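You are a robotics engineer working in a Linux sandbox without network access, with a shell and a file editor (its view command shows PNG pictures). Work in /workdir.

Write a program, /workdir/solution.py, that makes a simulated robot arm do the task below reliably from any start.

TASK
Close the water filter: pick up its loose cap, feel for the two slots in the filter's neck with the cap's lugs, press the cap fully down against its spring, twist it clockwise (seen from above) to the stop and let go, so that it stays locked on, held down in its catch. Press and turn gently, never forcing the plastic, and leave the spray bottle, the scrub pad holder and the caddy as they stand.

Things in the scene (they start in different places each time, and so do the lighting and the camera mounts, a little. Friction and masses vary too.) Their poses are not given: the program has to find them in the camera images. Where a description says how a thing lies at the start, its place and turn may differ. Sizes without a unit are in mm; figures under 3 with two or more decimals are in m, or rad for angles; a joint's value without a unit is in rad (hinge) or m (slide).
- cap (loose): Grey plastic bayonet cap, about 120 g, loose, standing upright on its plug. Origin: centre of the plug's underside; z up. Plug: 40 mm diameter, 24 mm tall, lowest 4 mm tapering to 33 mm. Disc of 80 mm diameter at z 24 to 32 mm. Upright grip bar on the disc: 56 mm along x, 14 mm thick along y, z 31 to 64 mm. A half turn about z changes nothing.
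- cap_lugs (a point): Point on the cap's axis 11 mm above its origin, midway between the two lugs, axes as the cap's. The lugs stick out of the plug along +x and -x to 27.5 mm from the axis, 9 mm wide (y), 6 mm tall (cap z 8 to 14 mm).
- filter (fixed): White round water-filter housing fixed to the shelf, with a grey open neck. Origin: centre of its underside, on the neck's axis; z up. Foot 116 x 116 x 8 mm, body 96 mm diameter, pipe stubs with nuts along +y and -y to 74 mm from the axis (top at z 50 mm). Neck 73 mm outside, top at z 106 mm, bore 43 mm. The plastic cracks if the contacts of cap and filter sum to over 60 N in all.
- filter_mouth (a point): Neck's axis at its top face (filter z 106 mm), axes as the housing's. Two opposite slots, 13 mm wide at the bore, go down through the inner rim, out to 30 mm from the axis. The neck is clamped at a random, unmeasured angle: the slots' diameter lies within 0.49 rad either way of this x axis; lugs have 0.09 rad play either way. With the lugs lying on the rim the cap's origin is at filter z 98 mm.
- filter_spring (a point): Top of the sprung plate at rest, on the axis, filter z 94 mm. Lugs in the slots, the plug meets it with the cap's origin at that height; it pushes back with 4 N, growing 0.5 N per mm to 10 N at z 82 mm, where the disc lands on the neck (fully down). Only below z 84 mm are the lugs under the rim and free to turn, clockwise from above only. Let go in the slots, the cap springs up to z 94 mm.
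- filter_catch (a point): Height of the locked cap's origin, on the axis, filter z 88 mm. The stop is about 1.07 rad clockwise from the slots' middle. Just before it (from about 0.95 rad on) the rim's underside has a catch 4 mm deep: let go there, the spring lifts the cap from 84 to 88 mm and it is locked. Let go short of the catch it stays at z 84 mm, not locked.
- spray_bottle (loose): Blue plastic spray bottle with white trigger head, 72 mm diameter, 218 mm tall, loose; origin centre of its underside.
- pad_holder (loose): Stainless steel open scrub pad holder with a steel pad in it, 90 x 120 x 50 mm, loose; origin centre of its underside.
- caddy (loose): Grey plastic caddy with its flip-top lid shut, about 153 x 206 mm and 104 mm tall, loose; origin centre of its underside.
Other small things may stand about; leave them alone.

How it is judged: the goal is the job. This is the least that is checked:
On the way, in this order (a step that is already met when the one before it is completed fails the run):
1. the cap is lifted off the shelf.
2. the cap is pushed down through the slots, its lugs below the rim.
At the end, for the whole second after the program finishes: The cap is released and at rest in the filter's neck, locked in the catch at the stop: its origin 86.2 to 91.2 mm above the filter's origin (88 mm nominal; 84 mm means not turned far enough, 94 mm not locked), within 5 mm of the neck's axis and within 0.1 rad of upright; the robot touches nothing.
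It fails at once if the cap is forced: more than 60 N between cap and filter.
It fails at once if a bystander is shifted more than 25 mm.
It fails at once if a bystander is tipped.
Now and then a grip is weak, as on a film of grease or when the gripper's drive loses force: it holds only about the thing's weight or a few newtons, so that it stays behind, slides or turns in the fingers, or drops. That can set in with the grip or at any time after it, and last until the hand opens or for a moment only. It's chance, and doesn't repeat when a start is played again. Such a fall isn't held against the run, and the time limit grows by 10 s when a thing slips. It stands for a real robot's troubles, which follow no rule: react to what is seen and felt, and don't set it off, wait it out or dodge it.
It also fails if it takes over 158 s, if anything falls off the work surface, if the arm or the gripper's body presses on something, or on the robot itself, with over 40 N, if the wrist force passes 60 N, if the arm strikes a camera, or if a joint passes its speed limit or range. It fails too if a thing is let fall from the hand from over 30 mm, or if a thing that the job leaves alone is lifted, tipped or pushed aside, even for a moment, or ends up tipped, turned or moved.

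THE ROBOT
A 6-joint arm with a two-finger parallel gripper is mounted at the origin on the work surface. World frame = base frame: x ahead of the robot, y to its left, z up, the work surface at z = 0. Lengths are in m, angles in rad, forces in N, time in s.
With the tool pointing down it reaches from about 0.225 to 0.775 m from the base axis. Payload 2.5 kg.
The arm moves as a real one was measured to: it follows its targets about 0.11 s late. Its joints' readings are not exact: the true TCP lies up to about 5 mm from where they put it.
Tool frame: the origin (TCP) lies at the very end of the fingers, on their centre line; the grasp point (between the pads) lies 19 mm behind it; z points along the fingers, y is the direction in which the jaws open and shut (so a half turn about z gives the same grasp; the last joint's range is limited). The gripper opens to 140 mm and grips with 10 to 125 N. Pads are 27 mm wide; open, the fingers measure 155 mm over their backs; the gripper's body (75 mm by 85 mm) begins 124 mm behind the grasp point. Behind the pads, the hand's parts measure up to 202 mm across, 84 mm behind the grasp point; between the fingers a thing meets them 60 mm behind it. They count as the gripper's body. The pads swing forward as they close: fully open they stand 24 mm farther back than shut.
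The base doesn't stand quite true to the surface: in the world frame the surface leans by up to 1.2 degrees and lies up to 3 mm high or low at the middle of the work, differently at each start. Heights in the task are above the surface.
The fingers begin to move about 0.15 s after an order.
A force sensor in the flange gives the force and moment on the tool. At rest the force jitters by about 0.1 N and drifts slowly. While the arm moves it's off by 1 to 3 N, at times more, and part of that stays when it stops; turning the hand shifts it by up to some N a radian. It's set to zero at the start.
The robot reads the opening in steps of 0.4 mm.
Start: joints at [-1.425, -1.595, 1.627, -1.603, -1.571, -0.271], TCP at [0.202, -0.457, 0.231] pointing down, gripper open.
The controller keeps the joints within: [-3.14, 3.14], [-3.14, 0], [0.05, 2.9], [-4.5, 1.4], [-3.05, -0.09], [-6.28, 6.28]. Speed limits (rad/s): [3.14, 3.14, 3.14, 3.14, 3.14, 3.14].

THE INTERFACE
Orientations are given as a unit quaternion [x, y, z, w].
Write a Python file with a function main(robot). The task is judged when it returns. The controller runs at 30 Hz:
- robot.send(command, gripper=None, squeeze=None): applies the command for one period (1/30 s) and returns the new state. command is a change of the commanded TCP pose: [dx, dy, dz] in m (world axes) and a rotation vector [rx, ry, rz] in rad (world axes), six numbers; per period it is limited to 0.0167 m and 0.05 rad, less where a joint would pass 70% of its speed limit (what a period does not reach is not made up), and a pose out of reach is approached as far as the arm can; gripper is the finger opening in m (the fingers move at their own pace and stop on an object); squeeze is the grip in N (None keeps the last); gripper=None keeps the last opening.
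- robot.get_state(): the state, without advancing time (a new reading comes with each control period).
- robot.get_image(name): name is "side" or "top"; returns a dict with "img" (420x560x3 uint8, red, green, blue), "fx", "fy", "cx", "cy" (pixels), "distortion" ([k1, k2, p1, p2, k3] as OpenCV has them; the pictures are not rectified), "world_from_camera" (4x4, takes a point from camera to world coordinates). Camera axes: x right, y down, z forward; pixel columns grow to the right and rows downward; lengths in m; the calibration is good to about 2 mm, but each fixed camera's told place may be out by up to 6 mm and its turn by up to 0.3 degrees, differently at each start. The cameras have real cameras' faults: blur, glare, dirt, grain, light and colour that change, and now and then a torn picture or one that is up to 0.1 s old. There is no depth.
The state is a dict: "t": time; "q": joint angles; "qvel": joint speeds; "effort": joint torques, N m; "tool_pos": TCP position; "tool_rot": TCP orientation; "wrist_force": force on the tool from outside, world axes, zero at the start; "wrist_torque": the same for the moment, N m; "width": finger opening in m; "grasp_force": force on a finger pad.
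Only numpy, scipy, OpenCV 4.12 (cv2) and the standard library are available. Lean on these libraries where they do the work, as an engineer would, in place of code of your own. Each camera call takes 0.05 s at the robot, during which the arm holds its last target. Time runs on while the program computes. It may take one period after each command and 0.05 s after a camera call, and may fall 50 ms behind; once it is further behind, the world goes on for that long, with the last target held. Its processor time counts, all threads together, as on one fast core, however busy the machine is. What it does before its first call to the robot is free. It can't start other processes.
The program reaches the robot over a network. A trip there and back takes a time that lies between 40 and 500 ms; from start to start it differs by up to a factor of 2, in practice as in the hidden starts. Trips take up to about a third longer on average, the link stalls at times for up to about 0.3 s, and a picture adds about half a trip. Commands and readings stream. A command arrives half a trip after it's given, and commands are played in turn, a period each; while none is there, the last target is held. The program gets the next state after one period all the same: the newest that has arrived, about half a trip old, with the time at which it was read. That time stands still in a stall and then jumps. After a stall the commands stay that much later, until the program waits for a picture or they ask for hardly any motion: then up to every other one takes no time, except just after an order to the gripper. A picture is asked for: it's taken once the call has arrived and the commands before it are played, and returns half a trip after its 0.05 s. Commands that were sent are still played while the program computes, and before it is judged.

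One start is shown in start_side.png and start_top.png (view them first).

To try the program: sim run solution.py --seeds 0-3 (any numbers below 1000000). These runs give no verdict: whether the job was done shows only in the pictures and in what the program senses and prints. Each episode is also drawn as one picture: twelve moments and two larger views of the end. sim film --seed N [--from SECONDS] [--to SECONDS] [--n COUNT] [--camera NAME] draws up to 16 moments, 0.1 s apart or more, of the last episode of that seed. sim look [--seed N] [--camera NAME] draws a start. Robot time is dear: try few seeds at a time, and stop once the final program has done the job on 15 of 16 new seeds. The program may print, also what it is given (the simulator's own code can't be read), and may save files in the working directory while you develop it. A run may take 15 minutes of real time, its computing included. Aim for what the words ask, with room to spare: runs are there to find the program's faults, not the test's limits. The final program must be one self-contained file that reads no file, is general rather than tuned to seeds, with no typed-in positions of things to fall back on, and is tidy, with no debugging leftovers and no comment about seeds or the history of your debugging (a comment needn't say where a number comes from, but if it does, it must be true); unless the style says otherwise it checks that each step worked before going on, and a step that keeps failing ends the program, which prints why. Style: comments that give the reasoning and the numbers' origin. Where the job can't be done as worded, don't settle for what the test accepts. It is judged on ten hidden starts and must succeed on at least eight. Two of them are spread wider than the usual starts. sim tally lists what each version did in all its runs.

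View /workdir/start_side.png

View /workdir/start_top.png

```bash
cd /workdir; ls -la; sim --help; sim run --help; sim look --help; sim film --help; nproc; python3 -c "import matplotlib; print(matplotlib.__version__)"
```

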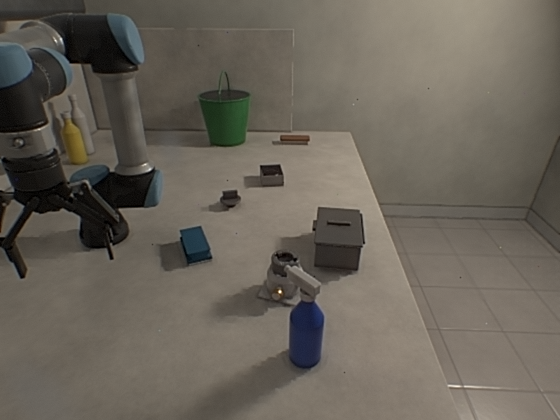

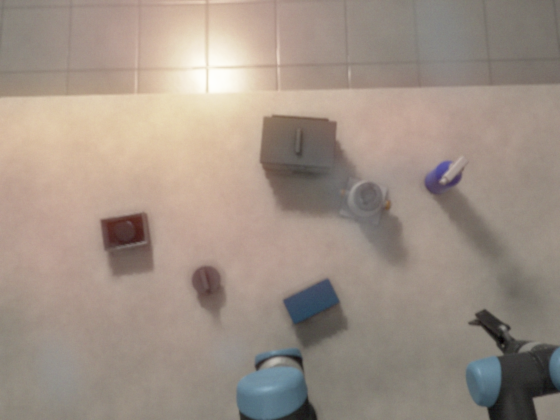

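```text
total 532
drwxr-xr-x  3 agent agent   4096 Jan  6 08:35 .
drwxr-xr-x 23 root  root    4096 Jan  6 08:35 ..
drwxr-xr-x  2 agent agent   4096 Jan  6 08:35 pics
-rw-r--r--  1 agent agent 261810 Jan  1  1970 start_side.png
-rw-r--r--  1 agent agent 266672 Jan  1  1970 start_top.png
usage: sim [-h] {run,look,film,tally} ...

positional arguments:
  {run,look,film,tally}

options:
  -h, --help            show this help message and exit
usage: sim run [-h] [--seeds SEEDS] [--film] program

positional arguments:
  program

options:
  -h, --help     show this help message and exit
  --seeds SEEDS
  --film
usage: sim look [-h] [--seed SEED] [--camera CAMERA]

options:
  -h, --help       show this help message and exit
  --seed SEED
  --camera CAMERA
usage: sim film [-h] [--seed SEED] [--from START] [--to STOP] [--n N]
                [--camera CAMERA]

options:
  -h, --help       show this help message and exit
  --seed SEED
  --from START
  --to STOP
  --n N
  --camera CAMERA
4
Traceback (most recent call last):
  File "<string>", line 1, in <module>
    import matplotlib; print(matplotlib.__version__)
    ^^^^^^^^^^^^^^^^^
ModuleNotFoundError: No module named 'matplotlib'
```

```bash
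cd /workdir; for s in 0 1 2 3; do sim look --seed $s; done; ls pics; python3 -c "import cv2,scipy,numpy;print(cv2.__version__,scipy.__version__,numpy.__version__)"; sim tally
```

```text
picture: /workdir/pics/look_1.png
picture: /workdir/pics/look_2.png
picture: /workdir/pics/look_3.png
picture: /workdir/pics/look_4.png
look_1.png
look_2.png
look_3.png
look_4.png
4.12.0 1.16.1 2.3.5
no runs yet
```

View /workdir/pics/look_1.png

View /workdir/pics/look_2.png

View /workdir/pics/look_3.png

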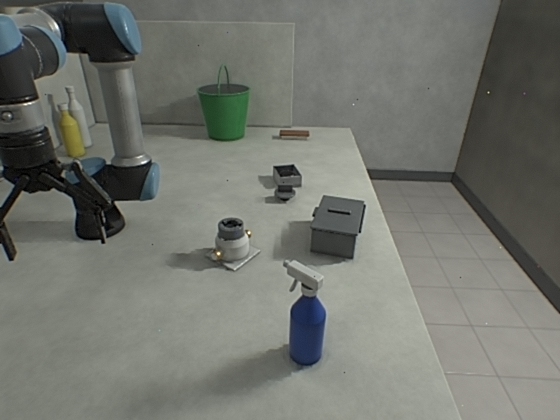

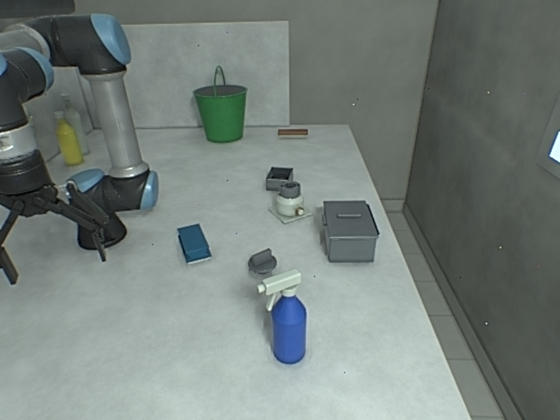

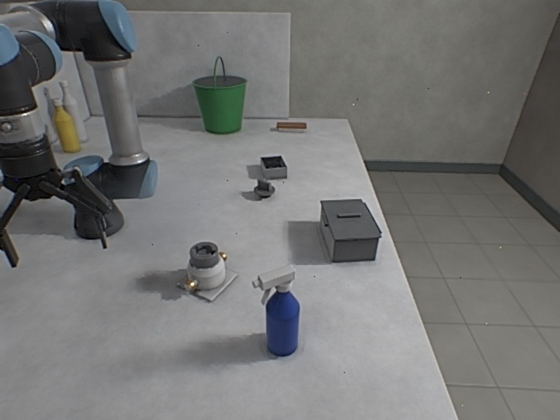

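```bash
cd /workdir; mkdir -p data; cat > grab.py <<'E'
import pickle, os, numpy as np
def main(robot):
    d={'top':[], 'side':[]}
    s=robot.get_state(); print(s)
    for i in range(3):
        for c in d: d[c].append(robot.get_image(c))
    s=robot.send([0]*6); print(s['t'])
    n=len(os.listdir('data'))
    pickle.dump(d,open('data/g%03d.pkl'%n,'wb'))
    print('saved',n)
    for c in d: print({k:v for k,v in d[c][0].items() if k!='img'})
E
time sim run grab.py --seeds 0-1; ls data
```

```text
seed 0: ran (5.43 s)
  peaks (forces smoothed over 0.04 s; joint_speed as a share of its limit): {'wrist_N': 0.02, 'joint_speed': 0.0}
  printed:
    {'t': 0.0, 'q': array([-1.4253  , -1.5945  ,  1.6272  , -1.6035  , -1.5708  , -0.271308]), 'qvel': array([-6.62627055e-05, -3.41732485e-04, -1.21006751e-03, -3.38331728e-04,
           -1.16334738e-03, -9.96708841e-05]), 'effort': array([-1.45134486e-01, -2.20843457e+01, -2.37169698e+01, -2.72908994e+00,
           -1.80298530e-02,  2.70223163e-02]), 'tool_pos': array([ 0.20242418, -0.45720117,  0.23119886]), 'tool_rot': array([ 8.38105137e-01, -5.45508734e-01, -1.63280626e-07,  2.59221089e-06]), 'wrist_force': array([0., 0., 0.]), 'wrist_torque': array([-4.19650224e-05, -5.90461272e-04,  3.57176164e-04]), 'grasp_force': 0.0, 'width': 0.140094}
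    3.7083
    saved 0
    {'fx': 529.9583333333334, 'fy': 529.4683333333334, 'cx': 280.16499999999996, 'cy': 204.73999999999998, 'distortion': array([0., 0., 0., 0., 0.]), 'world_from_camera': array([[-0.00731209, -0.9863161 ,  0.16470299,  0.34596504],
           [-0.99992253,  0.00887104,  0.00873164, -0.01435451],
           [-0.01007324, -0.16462639, -0.98630456,  1.50683439],
           [ 0.        ,  0.        ,  0.        ,  1.        ]])}
    {'fx': 370.055, 'fy': 370.055, 'cx': 279.5, 'cy': 209.5, 'distortion': array([-0.05,  0.06,  0.  ,  0.  ,  0.  ]), 'world_from_camera': array([[ 0.99887933,  0.02989462, -0.03669323,  0.6261712 ],
           [ 0.04660212, -0.48582705,  0.87281173, -0.99398098],
           [ 0.00826581, -0.87354358, -0.48667575,  0.64589337],
           [ 0.        ,  0.        ,  0.        ,  1.        ]])}
seed 1: ran (6.64 s)
  peaks (forces smoothed over 0.04 s; joint_speed as a share of its limit): {'wrist_N': 0.02, 'joint_speed': 0.0}
  printed:
    {'t': 0.0, 'q': array([-1.4253  , -1.5945  ,  1.6272  , -1.6035  , -1.5708  , -0.271296]), 'qvel': array([-0.00059505,  0.00017467, -0.00153979,  0.00065418,  0.00034774,
            0.00091008]), 'effort': array([  0.43493658, -22.59170943, -23.65462877,  -2.70005795,
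             0.09064163,   0.06291489]), 'tool_pos': array([ 0.20242418, -0.45720117,  0.23119886]), 'tool_rot': array([ 8.38101864e-01, -5.45513763e-01, -1.63265073e-07,  2.59221187e-06]), 'wrist_force': array([0., 0., 0.]), 'wrist_torque': array([0.00684378, 0.00456226, 0.00257881]), 'grasp_force': 0.0, 'width': 0.140094}
    4.8
    saved 1
    {'fx': 529.9583333333334, 'fy': 529.4683333333334, 'cx': 280.16499999999996, 'cy': 204.73999999999998, 'distortion': array([0., 0., 0., 0., 0.]), 'world_from_camera': array([[-1.99712801e-02, -9.87669803e-01,  1.55272370e-01,
             3.53239335e-01],
           [-9.99793937e-01,  2.02938650e-02,  4.92507557e-04,
             1.46668718e-02],
           [-3.63751134e-03, -1.55230538e-01, -9.87871575e-01,
             1.52907301e+00],
           [ 0.00000000e+00,  0.00000000e+00,  0.00000000e+00,
             1.00000000e+00]])}
    {'fx': 370.055, 'fy': 370.055, 'cx': 279.5, 'cy': 209.5, 'distortion': array([-0.05,  0.06,  0.  ,  0.  ,  0.  ]), 'world_from_camera': array([[ 0.9987308 , -0.02068281, -0.04592407,  0.63659565],
           [ 0.02896625, -0.51005387,  0.85965458, -0.97166625],
           [-0.04120382, -0.85989375, -0.50880741,  0.66880822],
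           [ 0.        ,  0.        ,  0.        ,  1.        ]])}
seed 0 drawn, picture: /workdir/pics/film_2_0.png
seed 1 drawn, picture: /workdir/pics/film_2_1.png
2 run
g000.pkl
g001.pkl

real	0m6.418s
user	0m0.018s
sys	0m0.010s
```

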